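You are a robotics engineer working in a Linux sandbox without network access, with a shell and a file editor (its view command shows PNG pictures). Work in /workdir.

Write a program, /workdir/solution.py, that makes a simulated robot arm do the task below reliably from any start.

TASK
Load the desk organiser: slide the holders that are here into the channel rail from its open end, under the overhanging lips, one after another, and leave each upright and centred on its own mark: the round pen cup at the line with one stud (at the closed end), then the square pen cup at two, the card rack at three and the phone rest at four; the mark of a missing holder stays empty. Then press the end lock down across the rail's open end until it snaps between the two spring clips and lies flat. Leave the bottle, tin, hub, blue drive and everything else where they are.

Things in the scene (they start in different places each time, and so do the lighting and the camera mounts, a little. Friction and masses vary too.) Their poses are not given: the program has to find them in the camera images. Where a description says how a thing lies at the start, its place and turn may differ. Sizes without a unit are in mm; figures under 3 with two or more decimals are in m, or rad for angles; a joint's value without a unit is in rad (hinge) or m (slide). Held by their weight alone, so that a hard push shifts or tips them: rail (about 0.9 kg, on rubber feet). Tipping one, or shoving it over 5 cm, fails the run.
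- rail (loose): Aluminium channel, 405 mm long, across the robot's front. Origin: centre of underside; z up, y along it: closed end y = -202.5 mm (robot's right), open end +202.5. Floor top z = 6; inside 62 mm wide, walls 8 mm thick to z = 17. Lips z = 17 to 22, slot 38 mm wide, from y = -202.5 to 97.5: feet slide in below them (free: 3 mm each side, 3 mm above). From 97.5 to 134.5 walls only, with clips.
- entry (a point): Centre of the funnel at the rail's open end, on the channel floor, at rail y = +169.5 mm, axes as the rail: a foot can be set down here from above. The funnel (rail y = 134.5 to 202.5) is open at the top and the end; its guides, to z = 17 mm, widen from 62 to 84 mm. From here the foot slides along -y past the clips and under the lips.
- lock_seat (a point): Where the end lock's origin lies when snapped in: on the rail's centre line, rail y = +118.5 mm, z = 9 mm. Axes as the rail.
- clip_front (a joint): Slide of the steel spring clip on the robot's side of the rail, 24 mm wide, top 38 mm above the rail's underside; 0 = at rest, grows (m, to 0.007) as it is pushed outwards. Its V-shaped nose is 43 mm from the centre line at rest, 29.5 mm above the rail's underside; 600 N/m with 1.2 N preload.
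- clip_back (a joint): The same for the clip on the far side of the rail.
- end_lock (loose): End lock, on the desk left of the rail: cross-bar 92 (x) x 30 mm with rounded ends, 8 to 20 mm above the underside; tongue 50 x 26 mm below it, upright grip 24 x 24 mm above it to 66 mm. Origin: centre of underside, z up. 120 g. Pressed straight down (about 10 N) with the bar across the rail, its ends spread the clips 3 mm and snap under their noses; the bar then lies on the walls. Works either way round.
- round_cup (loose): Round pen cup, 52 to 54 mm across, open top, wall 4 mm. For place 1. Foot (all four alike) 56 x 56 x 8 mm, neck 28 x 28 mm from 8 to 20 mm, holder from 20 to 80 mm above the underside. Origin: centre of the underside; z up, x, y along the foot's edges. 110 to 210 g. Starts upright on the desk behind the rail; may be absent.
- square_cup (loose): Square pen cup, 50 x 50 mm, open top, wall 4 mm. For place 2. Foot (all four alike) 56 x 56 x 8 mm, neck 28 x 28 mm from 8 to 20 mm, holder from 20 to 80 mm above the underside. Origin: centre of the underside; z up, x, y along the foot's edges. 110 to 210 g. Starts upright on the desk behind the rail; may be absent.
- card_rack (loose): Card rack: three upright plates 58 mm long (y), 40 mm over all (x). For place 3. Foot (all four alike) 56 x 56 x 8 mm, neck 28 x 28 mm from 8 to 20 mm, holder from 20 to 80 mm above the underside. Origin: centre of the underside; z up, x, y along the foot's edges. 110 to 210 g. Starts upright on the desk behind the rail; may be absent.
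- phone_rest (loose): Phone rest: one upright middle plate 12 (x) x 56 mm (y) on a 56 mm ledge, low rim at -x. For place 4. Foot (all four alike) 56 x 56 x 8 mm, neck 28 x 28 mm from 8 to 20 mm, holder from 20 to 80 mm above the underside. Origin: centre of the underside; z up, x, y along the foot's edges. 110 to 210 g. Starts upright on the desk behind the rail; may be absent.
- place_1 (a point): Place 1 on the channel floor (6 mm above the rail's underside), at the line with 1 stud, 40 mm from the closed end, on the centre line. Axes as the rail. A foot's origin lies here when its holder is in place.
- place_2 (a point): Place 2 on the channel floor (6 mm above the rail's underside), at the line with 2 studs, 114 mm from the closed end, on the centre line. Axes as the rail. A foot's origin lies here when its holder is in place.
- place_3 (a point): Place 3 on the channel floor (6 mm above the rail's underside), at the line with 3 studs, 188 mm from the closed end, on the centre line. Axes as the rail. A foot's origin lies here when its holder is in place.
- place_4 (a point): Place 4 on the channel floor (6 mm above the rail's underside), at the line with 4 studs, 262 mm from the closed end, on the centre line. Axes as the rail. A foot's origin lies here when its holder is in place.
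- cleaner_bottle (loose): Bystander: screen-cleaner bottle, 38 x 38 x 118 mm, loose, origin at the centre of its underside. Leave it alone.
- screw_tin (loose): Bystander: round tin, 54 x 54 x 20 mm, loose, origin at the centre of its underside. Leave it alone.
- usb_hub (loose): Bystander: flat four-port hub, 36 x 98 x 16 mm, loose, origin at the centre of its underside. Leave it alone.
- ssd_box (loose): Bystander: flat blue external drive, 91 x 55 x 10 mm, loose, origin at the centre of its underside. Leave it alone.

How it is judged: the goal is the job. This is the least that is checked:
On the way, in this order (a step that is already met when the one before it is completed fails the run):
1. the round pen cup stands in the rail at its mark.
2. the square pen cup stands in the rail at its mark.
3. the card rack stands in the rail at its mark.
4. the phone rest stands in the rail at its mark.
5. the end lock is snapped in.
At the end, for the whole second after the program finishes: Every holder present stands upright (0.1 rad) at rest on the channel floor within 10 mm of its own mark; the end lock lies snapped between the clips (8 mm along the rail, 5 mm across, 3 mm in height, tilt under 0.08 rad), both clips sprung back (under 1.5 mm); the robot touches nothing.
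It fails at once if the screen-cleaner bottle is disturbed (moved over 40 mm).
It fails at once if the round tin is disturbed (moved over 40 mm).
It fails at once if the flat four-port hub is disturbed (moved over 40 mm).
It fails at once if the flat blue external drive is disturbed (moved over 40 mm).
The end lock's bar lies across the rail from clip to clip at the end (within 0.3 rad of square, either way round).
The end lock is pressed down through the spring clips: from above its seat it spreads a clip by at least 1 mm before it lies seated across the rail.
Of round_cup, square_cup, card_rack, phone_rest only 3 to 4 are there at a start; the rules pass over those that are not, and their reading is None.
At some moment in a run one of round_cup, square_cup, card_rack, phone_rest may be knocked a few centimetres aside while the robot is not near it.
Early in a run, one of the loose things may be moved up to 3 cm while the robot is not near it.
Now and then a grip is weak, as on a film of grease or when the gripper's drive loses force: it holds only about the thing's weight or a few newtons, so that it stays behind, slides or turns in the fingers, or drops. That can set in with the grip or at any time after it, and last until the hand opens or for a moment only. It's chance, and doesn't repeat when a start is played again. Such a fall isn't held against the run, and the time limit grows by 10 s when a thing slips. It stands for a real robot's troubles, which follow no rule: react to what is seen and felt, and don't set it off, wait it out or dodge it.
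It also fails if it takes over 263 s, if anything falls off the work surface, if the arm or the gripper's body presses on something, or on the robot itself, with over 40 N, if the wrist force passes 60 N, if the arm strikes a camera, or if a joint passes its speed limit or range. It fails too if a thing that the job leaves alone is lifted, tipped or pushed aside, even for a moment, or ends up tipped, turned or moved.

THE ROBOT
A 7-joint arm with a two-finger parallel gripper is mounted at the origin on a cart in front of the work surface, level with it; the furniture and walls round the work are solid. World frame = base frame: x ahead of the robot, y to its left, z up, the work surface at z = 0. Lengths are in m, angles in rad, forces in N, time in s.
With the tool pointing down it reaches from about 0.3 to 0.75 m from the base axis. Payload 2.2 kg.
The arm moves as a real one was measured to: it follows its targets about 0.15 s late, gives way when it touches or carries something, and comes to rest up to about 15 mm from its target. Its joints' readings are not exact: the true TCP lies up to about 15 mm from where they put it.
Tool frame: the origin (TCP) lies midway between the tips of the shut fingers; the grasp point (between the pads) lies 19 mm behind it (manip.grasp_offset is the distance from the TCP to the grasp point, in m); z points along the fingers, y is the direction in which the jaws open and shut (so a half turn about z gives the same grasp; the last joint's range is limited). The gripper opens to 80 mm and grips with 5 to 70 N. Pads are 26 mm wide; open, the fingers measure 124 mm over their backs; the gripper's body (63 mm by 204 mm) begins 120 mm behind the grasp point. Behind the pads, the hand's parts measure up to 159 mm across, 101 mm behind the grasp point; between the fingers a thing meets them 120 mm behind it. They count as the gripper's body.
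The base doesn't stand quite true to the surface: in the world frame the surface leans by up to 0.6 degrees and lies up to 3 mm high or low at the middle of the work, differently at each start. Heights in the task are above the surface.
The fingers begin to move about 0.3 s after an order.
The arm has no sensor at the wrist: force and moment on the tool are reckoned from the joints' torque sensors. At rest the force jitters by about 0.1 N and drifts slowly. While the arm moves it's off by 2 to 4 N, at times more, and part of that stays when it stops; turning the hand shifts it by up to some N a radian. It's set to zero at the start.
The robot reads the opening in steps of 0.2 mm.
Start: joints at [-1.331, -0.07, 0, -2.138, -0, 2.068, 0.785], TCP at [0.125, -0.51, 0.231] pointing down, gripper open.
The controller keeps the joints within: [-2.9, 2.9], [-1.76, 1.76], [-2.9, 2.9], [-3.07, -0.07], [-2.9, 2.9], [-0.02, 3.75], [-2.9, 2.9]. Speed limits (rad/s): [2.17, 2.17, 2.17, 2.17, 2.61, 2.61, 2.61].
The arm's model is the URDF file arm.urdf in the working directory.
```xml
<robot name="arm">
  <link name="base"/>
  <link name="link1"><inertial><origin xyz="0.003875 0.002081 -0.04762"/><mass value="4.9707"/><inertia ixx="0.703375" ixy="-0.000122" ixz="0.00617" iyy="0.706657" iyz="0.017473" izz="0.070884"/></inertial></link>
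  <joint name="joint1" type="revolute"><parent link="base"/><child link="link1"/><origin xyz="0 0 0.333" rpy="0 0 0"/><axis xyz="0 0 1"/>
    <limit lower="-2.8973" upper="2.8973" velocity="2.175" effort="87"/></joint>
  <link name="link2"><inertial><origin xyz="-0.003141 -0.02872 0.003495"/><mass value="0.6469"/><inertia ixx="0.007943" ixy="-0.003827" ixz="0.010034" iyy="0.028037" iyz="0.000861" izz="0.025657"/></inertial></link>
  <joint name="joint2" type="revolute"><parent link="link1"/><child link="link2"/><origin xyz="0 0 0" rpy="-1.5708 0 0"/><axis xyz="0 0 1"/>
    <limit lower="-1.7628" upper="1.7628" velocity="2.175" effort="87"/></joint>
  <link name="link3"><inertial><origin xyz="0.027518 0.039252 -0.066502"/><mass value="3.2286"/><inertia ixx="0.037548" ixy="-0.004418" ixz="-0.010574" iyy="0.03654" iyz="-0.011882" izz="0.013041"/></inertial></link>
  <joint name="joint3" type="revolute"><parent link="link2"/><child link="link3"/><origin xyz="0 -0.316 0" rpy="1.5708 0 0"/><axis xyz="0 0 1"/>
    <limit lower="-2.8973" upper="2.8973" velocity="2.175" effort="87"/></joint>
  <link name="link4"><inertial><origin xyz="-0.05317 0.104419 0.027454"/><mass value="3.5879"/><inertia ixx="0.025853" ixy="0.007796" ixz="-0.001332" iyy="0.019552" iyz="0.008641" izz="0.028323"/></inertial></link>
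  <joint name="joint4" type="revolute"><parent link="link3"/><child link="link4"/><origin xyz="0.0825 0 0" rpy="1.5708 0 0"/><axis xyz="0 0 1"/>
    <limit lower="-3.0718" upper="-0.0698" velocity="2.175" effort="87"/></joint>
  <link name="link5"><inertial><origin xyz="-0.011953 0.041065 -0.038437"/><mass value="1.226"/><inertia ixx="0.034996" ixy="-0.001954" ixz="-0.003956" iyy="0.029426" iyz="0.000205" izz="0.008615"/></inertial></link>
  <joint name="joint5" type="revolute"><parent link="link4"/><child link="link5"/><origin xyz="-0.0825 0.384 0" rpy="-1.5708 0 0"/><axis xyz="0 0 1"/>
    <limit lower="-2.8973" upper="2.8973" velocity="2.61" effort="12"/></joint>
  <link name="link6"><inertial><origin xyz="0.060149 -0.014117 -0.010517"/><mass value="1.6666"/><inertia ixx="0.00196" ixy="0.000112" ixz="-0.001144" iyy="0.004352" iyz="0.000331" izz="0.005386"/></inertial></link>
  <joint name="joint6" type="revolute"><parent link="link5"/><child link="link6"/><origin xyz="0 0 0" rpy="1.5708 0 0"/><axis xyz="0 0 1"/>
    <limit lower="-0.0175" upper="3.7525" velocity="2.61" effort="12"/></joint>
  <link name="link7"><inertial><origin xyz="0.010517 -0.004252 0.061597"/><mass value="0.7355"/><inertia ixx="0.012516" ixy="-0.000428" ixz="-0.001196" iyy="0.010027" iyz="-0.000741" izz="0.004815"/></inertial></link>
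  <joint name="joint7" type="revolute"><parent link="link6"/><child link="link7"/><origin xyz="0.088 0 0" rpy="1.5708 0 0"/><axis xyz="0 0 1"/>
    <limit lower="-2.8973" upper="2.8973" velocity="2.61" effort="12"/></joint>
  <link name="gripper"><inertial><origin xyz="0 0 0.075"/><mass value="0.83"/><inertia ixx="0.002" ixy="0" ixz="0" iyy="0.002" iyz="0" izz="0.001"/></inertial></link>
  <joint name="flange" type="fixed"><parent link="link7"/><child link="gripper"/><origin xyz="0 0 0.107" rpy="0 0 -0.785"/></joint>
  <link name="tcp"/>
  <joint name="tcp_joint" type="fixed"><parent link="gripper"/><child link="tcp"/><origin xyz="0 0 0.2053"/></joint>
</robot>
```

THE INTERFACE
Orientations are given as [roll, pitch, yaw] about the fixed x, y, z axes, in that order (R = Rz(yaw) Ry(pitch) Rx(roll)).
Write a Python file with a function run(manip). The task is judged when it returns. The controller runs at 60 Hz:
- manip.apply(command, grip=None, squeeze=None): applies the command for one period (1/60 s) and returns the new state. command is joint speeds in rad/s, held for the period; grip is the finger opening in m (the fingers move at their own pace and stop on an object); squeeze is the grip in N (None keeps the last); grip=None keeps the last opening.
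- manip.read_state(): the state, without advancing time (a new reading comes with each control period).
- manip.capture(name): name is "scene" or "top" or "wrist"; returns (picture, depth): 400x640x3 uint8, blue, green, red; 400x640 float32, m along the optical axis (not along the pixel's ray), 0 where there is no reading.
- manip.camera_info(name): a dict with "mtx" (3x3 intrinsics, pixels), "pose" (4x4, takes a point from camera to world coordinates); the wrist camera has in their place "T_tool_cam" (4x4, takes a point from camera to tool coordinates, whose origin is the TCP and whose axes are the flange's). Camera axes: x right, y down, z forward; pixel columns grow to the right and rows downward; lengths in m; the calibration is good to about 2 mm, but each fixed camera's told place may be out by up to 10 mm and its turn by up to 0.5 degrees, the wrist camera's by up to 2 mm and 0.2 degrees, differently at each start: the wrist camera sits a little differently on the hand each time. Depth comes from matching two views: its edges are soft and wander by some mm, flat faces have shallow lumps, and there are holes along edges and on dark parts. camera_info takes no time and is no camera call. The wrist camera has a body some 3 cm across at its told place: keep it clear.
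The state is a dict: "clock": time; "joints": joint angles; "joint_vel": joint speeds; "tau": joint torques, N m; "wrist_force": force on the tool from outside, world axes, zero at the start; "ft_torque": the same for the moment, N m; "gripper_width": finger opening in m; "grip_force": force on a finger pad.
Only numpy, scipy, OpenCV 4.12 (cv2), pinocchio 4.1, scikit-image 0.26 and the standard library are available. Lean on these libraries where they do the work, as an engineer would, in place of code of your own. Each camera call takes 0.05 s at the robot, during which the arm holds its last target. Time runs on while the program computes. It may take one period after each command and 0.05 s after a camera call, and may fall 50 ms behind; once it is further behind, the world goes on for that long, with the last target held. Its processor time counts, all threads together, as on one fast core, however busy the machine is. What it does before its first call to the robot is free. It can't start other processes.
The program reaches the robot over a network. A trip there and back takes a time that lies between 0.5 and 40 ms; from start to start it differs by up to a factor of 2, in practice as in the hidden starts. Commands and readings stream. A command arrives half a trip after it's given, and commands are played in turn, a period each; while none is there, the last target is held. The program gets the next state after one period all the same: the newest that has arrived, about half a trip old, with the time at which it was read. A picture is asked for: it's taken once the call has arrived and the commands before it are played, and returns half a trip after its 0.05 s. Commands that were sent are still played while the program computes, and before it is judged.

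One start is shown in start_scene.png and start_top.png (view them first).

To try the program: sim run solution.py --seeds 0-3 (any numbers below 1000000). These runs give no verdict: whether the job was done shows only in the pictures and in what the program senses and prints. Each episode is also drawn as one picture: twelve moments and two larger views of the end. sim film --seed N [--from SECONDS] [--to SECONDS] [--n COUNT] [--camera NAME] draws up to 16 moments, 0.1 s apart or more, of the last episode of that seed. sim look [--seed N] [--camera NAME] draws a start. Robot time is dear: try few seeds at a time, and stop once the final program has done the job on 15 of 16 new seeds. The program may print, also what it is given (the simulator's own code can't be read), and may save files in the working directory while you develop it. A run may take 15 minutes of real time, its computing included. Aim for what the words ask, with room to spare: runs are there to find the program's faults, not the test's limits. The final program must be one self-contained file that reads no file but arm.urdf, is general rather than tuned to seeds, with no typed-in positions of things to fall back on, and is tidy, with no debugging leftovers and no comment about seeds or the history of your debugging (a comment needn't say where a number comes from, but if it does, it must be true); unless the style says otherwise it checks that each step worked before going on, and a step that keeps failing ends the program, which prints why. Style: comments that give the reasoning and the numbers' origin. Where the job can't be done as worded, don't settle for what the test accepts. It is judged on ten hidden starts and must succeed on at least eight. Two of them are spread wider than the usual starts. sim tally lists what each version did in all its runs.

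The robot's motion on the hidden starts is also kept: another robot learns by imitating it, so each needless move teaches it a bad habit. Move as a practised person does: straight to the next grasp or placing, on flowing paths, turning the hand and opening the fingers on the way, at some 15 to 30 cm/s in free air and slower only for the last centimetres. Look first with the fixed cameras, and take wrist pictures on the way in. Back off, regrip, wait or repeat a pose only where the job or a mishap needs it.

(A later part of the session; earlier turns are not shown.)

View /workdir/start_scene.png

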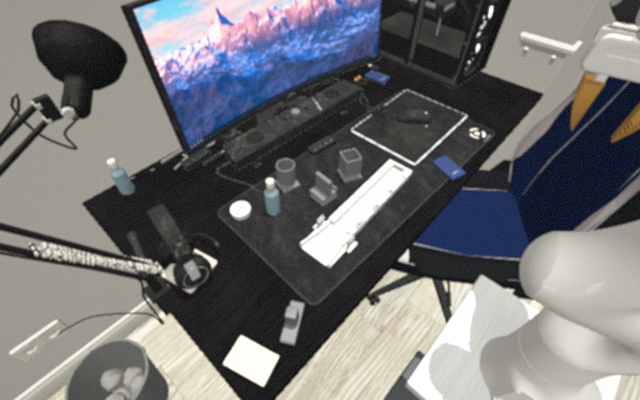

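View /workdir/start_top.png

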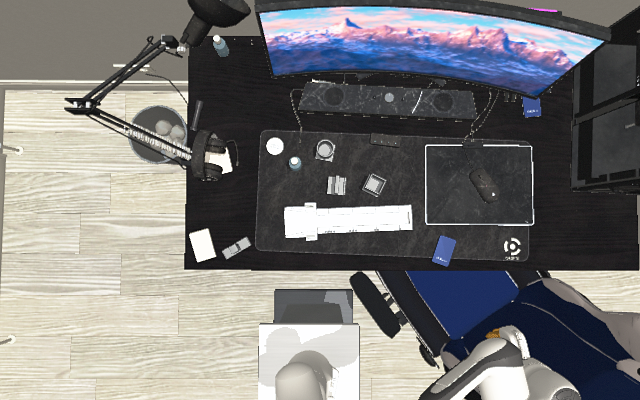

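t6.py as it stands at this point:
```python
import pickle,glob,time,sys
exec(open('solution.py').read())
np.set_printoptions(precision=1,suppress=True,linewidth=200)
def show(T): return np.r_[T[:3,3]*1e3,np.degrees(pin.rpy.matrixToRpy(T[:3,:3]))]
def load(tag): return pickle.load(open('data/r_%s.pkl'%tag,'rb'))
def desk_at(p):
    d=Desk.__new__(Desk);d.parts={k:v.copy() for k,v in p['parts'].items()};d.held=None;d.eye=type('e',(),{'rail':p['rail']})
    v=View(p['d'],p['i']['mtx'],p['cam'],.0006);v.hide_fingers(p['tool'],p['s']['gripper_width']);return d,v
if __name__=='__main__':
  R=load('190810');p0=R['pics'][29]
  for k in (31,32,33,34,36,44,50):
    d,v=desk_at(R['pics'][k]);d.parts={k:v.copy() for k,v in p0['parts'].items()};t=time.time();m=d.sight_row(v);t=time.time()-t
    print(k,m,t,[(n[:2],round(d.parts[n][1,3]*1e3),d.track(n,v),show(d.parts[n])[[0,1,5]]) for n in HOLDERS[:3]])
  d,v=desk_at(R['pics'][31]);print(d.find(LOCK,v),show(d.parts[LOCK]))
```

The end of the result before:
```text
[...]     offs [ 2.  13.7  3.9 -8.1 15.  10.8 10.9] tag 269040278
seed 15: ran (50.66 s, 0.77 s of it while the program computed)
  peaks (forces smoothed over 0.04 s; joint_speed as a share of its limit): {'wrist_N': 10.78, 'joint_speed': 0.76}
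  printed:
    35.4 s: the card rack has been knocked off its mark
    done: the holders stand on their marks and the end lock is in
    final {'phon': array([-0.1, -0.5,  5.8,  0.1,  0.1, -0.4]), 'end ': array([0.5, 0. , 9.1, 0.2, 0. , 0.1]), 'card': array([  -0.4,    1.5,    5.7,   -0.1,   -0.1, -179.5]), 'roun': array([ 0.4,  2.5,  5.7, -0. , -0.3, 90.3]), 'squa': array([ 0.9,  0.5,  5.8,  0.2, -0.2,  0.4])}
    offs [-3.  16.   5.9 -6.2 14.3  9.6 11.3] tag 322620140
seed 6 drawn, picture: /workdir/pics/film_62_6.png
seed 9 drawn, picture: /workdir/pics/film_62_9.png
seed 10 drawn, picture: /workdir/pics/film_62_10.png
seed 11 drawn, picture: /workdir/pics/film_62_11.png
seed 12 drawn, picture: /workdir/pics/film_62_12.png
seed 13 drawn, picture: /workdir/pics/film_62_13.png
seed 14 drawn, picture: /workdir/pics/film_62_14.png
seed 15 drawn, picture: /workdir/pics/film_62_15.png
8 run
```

```bash
cd /workdir; for t in 218152291 205174621 242781101 254975950 266262455 269040278 322620140; do echo $t; grep " row \| find \|MISHAP" data/r_$t.txt | cut -c1-200; done; grep -A22 "PICKED end" data/r_242781101.txt | head -24 | cut -c1-220; tail -12 data/r_226865599.txt | cut -c1-200
cat > t7.py <<'E'
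from t6 import *
ims=[]
for tag,k in (('190810',31),('266262455',-2),('254975950',-2)):
    R=load(tag);d,v=desk_at(R['pics'][k]);h=d.height_map(v)
    im=cv2.applyColorMap(np.clip(h.heights/.1*255,0,255).astype('u1'),cv2.COLORMAP_TURBO);im[h.known==0]=0
    ims.append(np.hstack([cv2.imdecode(R['pics'][k]['im'],1),cv2.resize(im[::-1,::-1],None,fx=2,fy=2)[:400]]))
    if k==31: print(h.misfit(SHAPES[LOCK],d.at(LOCK)))
cv2.imwrite('pics/a.png',np.vstack(ims))
E
python3 t7.py
```

View /workdir/pics/a.png

```text
218152291
28.57   row ['round cup', 'square cup'] {'ca': -14, 'ro': -133, 'sq': -67} rail:526/0.87 16ms
28.57 MISHAP in pick the round cup has been knocked off its mark
31.35   row [] {'ca': -14, 'ro': -133, 'sq': -67}  3ms
31.85   row [] {'ca': -14, 'ro': -139, 'sq': -67}  4ms
34.65   row [] {'ca': -14, 'ro': -163, 'sq': -67}  2ms
35.14   row [] {'ca': -14, 'ro': -163, 'sq': -71}  1ms
40.95   row [] {'ca': -14, 'ro': -163, 'sq': -88} rail:522/0.84 16ms
46.39   row ['round cup', 'square cup', 'card rack'] {'en': 119, 'ca': 110, 'ro': -85, 'sq': -13} rail:209/0.71 4ms
46.39   row ['round cup', 'square cup', 'card rack'] {'en': 119, 'ca': -16, 'ro': -160, 'sq': -88}  16ms
205174621
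27.37   row [] {'ca': -14, 'ph': 59, 'ro': -162} rail:497/0.82 16ms
32.59   row [] {'ca': -14, 'en': 119, 'ph': 59, 'ro': -162} rail:367/0.76 4ms
32.59   row [] {'ca': -14, 'en': 119, 'ph': 59, 'ro': -162}  10ms
242781101
34.40   row [] {'ph': 59, 'ca': -14, 'ro': -163, 'sq': -89} rail:471/0.85 12ms
36.23   row [] {'ph': 59, 'ca': -14, 'ro': -163, 'sq': -89}  3ms
36.38   find end lock True [ 42.2 262.9  -2.9  -0.2   0.2 150.9] end :705/0.87 end :705/0.87 end :208/0.29 end :221/0.29 end :214/0.31 end :122/0.19 end :476/0.53 131ms
37.92   row [] {'ph': 59, 'ca': -14, 'ro': -163, 'sq': -89} rail:456/0.83 12ms
42.78   row ['round cup', 'square cup', 'card rack', 'phone rest'] {'ph': 98, 'ca': 41, 'en': 119, 'ro': -85, 'sq': -13} rail:171/0.70 4ms
42.78   row ['round cup', 'square cup', 'card rack', 'phone rest'] {'ph': 59, 'ca': -16, 'en': 119, 'ro': -166, 'sq': -91}  18ms
254975950
34.97   row [] {'ph': 59, 'ca': -15, 'sq': -88, 'ro': -163} rail:459/0.84 12ms
40.12   row ['round cup', 'square cup', 'card rack', 'phone rest'] {'ph': 98, 'en': 118, 'ca': 41, 'sq': -13, 'ro': -85} rail:154/0.73 4ms
40.12   row ['round cup', 'square cup', 'card rack', 'phone rest'] {'ph': 62, 'en': 118, 'ca': -13, 'sq': -85, 'ro': -163}  17ms
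266262455
28.54   row [] {'ca': -15, 'ro': -163, 'sq': -89} rail:530/0.89 16ms
34.26   row ['round cup', 'square cup', 'card rack'] {'ca': 110, 'en': 119, 'ro': -88, 'sq': -13} rail:202/0.75 4ms
34.26   row ['round cup', 'square cup', 'card rack'] {'ca': -16, 'en': 119, 'ro': -166, 'sq': -94}  13ms
269040278
27.59   row [] {'ph': 58, 'ca': -15, 'ro': -163} rail:521/0.86 12ms
32.75   row ['round cup', 'card rack', 'phone rest'] {'ph': 98, 'en': 119, 'ca': 38, 'ro': -16} rail:236/0.75 4ms
32.75   row ['round cup', 'card rack', 'phone rest'] {'ph': 62, 'en': 119, 'ca': -16, 'ro': -163}  11ms
322620140
35.38   row ['card rack'] {'ph': 59, 'ca': -22, 'ro': -163, 'sq': -88} rail:471/0.86 16ms
35.38 MISHAP in pick the card rack has been knocked off its mark
37.60   row [] {'ph': 59, 'ca': -22, 'ro': -163, 'sq': -88}  4ms
38.10   row [] {'ph': 59, 'ca': -22, 'ro': -163, 'sq': -88}  4ms
43.50   row [] {'ph': 59, 'ca': -15, 'ro': -163, 'sq': -88} rail:451/0.82 16ms
49.18   row ['round cup', 'square cup', 'card rack'] {'ph': 59, 'en': 119, 'ca': 11, 'ro': -97, 'sq': -43} rail:164/0.71 4ms
49.18   row ['round cup', 'square cup', 'card rack'] {'ph': 59, 'en': 119, 'ca': -13, 'ro': -160, 'sq': -88}  12ms
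34.77 PICKED end lock w 21.9
34.77   travel [(0.0, np.float64(0.63), [0.0, 0.0, 61.0]), (0.35, np.float64(0.99), [-58.0, -140.0, 0.0]), (np.float64(1.2), np.float64(0.36), [0.0, 0.0, -20.0])] 1ms
35.17  look#38 rail [455.4 -43.4  -5.6  -0.2  -0.1  -6.5] part [ 41.8 263.2  -0.8  -0.6   0.3 150. ] hand [ -2.   -0.1  47.7 179.5  -0.1 -90.1] rail:168/1.00 end :333/0.52 end :644/0.92 31ms
36.23  look#39 rail [455.4 -43.1  -5.6  -0.2  -0.1  -6.5] rail:362/0.98 17ms
36.23   row [] {'ph': 59, 'ca': -14, 'ro': -163, 'sq': -89}  3ms
36.38   find end lock True [ 42.2 262.9  -2.9  -0.2   0.2 150.9] end :705/0.87 end :705/0.87 end :208/0.29 end :221/0.29 end :214/0.31 end :122/0.19 end :476/0.53 131ms
36.38   grasp end lock yaw 54 open 50 interim 0 lean 0.01 0ms
36.38   travel [(0.0, 0.3, [2.0, 1.0, 0.0]), (0.0, np.float64(0.71), [0.0, 0.0, -78.0])] 0ms
36.81  look#40 rail [455.5 -42.9  -5.6  -0.2  -0.1  -6.5] rail:369/0.98 18ms
36.81   track end lock True [ 41.9 262.6  -3.4   0.    0.1 150.2] end :730/0.84 13ms
36.81   grasp end lock yaw 54 open 50 interim 0 lean 0.01 4ms
36.92  look#41 rail [455.5 -43.   -5.4  -0.2  -0.1  -6.5] rail:365/0.99 25ms
36.92   track end lock True [ 41.7 262.8  -4.7  -0.6  -0.1 150.3] end :794/0.91 14ms
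36.92   grasp end lock yaw 54 open 50 interim 0 lean 0.01 4ms
37.92   row [] {'ph': 59, 'ca': -14, 'ro': -163, 'sq': -89} rail:456/0.83 12ms
38.29 PICKED end lock w 21.9
38.29   travel [(0.0, np.float64(0.64), [0.0, 0.0, 64.0]), (0.35, np.float64(0.98), [-58.0, -138.0, 0.0]), (np.float64(1.19), np.float64(0.36), [0.0, 0.0, -20.0])] 1ms
38.68  look#43 rail [455.4 -42.9  -5.4  -0.2  -0.1  -6.5] part [ 43.1 262.9  15.5  -0.9   0.1 150.2] hand [ -0.4   0.4  26.9 179.8  -0.1 -89.9] rail:152/1.00 end :560/0.94 26ms
39.56  look#44 rail [455.6 -42.8  -5.4  -0.2  -0.1  -6.4] part [  1.3 125.8  59.2  -0.1   0.3 178.5] hand [ -0.5   0.3  26.8 180.   -0.4 -89.8] rail:282/0.97 end :564/0.94 27ms
39.94  look#45 rail [455.6 -42.9  -5.4  -0.2  -0.1  -6.4] part [  -0.2  118.1   39.1    0.2   -0.  -179.7] hand [  -0.6    0.5   26.8 -179.8   -0.2  -90. ] rail:293/0.99 end :562/0.96 29ms
41.04  look#46 rail [455.5 -42.9  -5.4  -0.2  -0.1  -6.4] part [ -0.1 119.2   8.9  -0.2  -0.1 179.6] hand [ -0.4   0.5  26.5 180.   -0.2 -89.7] rail:264/0.99 end :570/0.94 28ms
41.66 RELEASED  {'phone rest': array([ 0.7, 59.2,  5.9, -0. , -0.1,  0.8]), 'card rack': array([  0.3, -14.3,   5.9,   0. ,   0.2, 179.7]), 'end lock': array([  0. , 119.3,   9. ,  -0.2,  -0.1, 179.6]), 'round cup': arra
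42.73  look#47 rail [455.4 -43.2  -5.2  -0.2  -0.1  -6.5] rail:372/0.98 21ms
42.73   track end lock True [  0.4 119.5   9.1  -0.    0.  179.6] end :753/0.88 3ms
31.38  look#34 rail [ 479.9 -132.4   -1.8   -0.2    0.5    3.7] rail:384/0.99 19ms
31.38 RELEASED phon:343/0.94 {'card rack': array([  0.1, -13.9,   6. ,  -0.1,  -0.2,  -1. ]), 'phone rest': array([ -0.1,  58.9,   6. ,   0. ,   0. , 179.7]), 'round cup': array([  -0.1, -163.4,    6.
31.38   grasp end lock yaw 64 open 50 interim 1 lean 0.24 11ms
31.38   travel [(0.0, np.float64(0.58), [0.0, 0.0, 52.0]), (0.45, np.float64(1.53), [106.0, 282.0, 0.0]), (np.float64(1.06), np.float64(0.92), [0.0, 0.0, -15.0])] 2ms
32.62  look#35 rail [ 479.9 -131.9   -1.5   -0.2    0.6    3.7] rail:236/0.99 23ms
32.62   track end lock True [123.4 335.2  -2.5   0.4   0.   59.8] end :433/0.96 13ms
32.62   grasp end lock yaw 63 open 50 interim 1 lean 0.24 12ms
33.12  look#36 rail [ 480.1 -131.9   -1.3   -0.2    0.6    3.6] rail:107/0.99 23ms
33.12   track end lock True [121.  333.1  -3.1   0.1   0.   60.9] end :443/0.98 15ms
33.12   grasp end lock yaw 64 open 50 interim 1 lean 0.24 11ms
34.09   row [] {'ca': -14, 'ph': 59, 'ro': -163, 'sq': -88} rail:453/0.80 12ms
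34.48 PICKED end lock w 21.9
0.7360909
```

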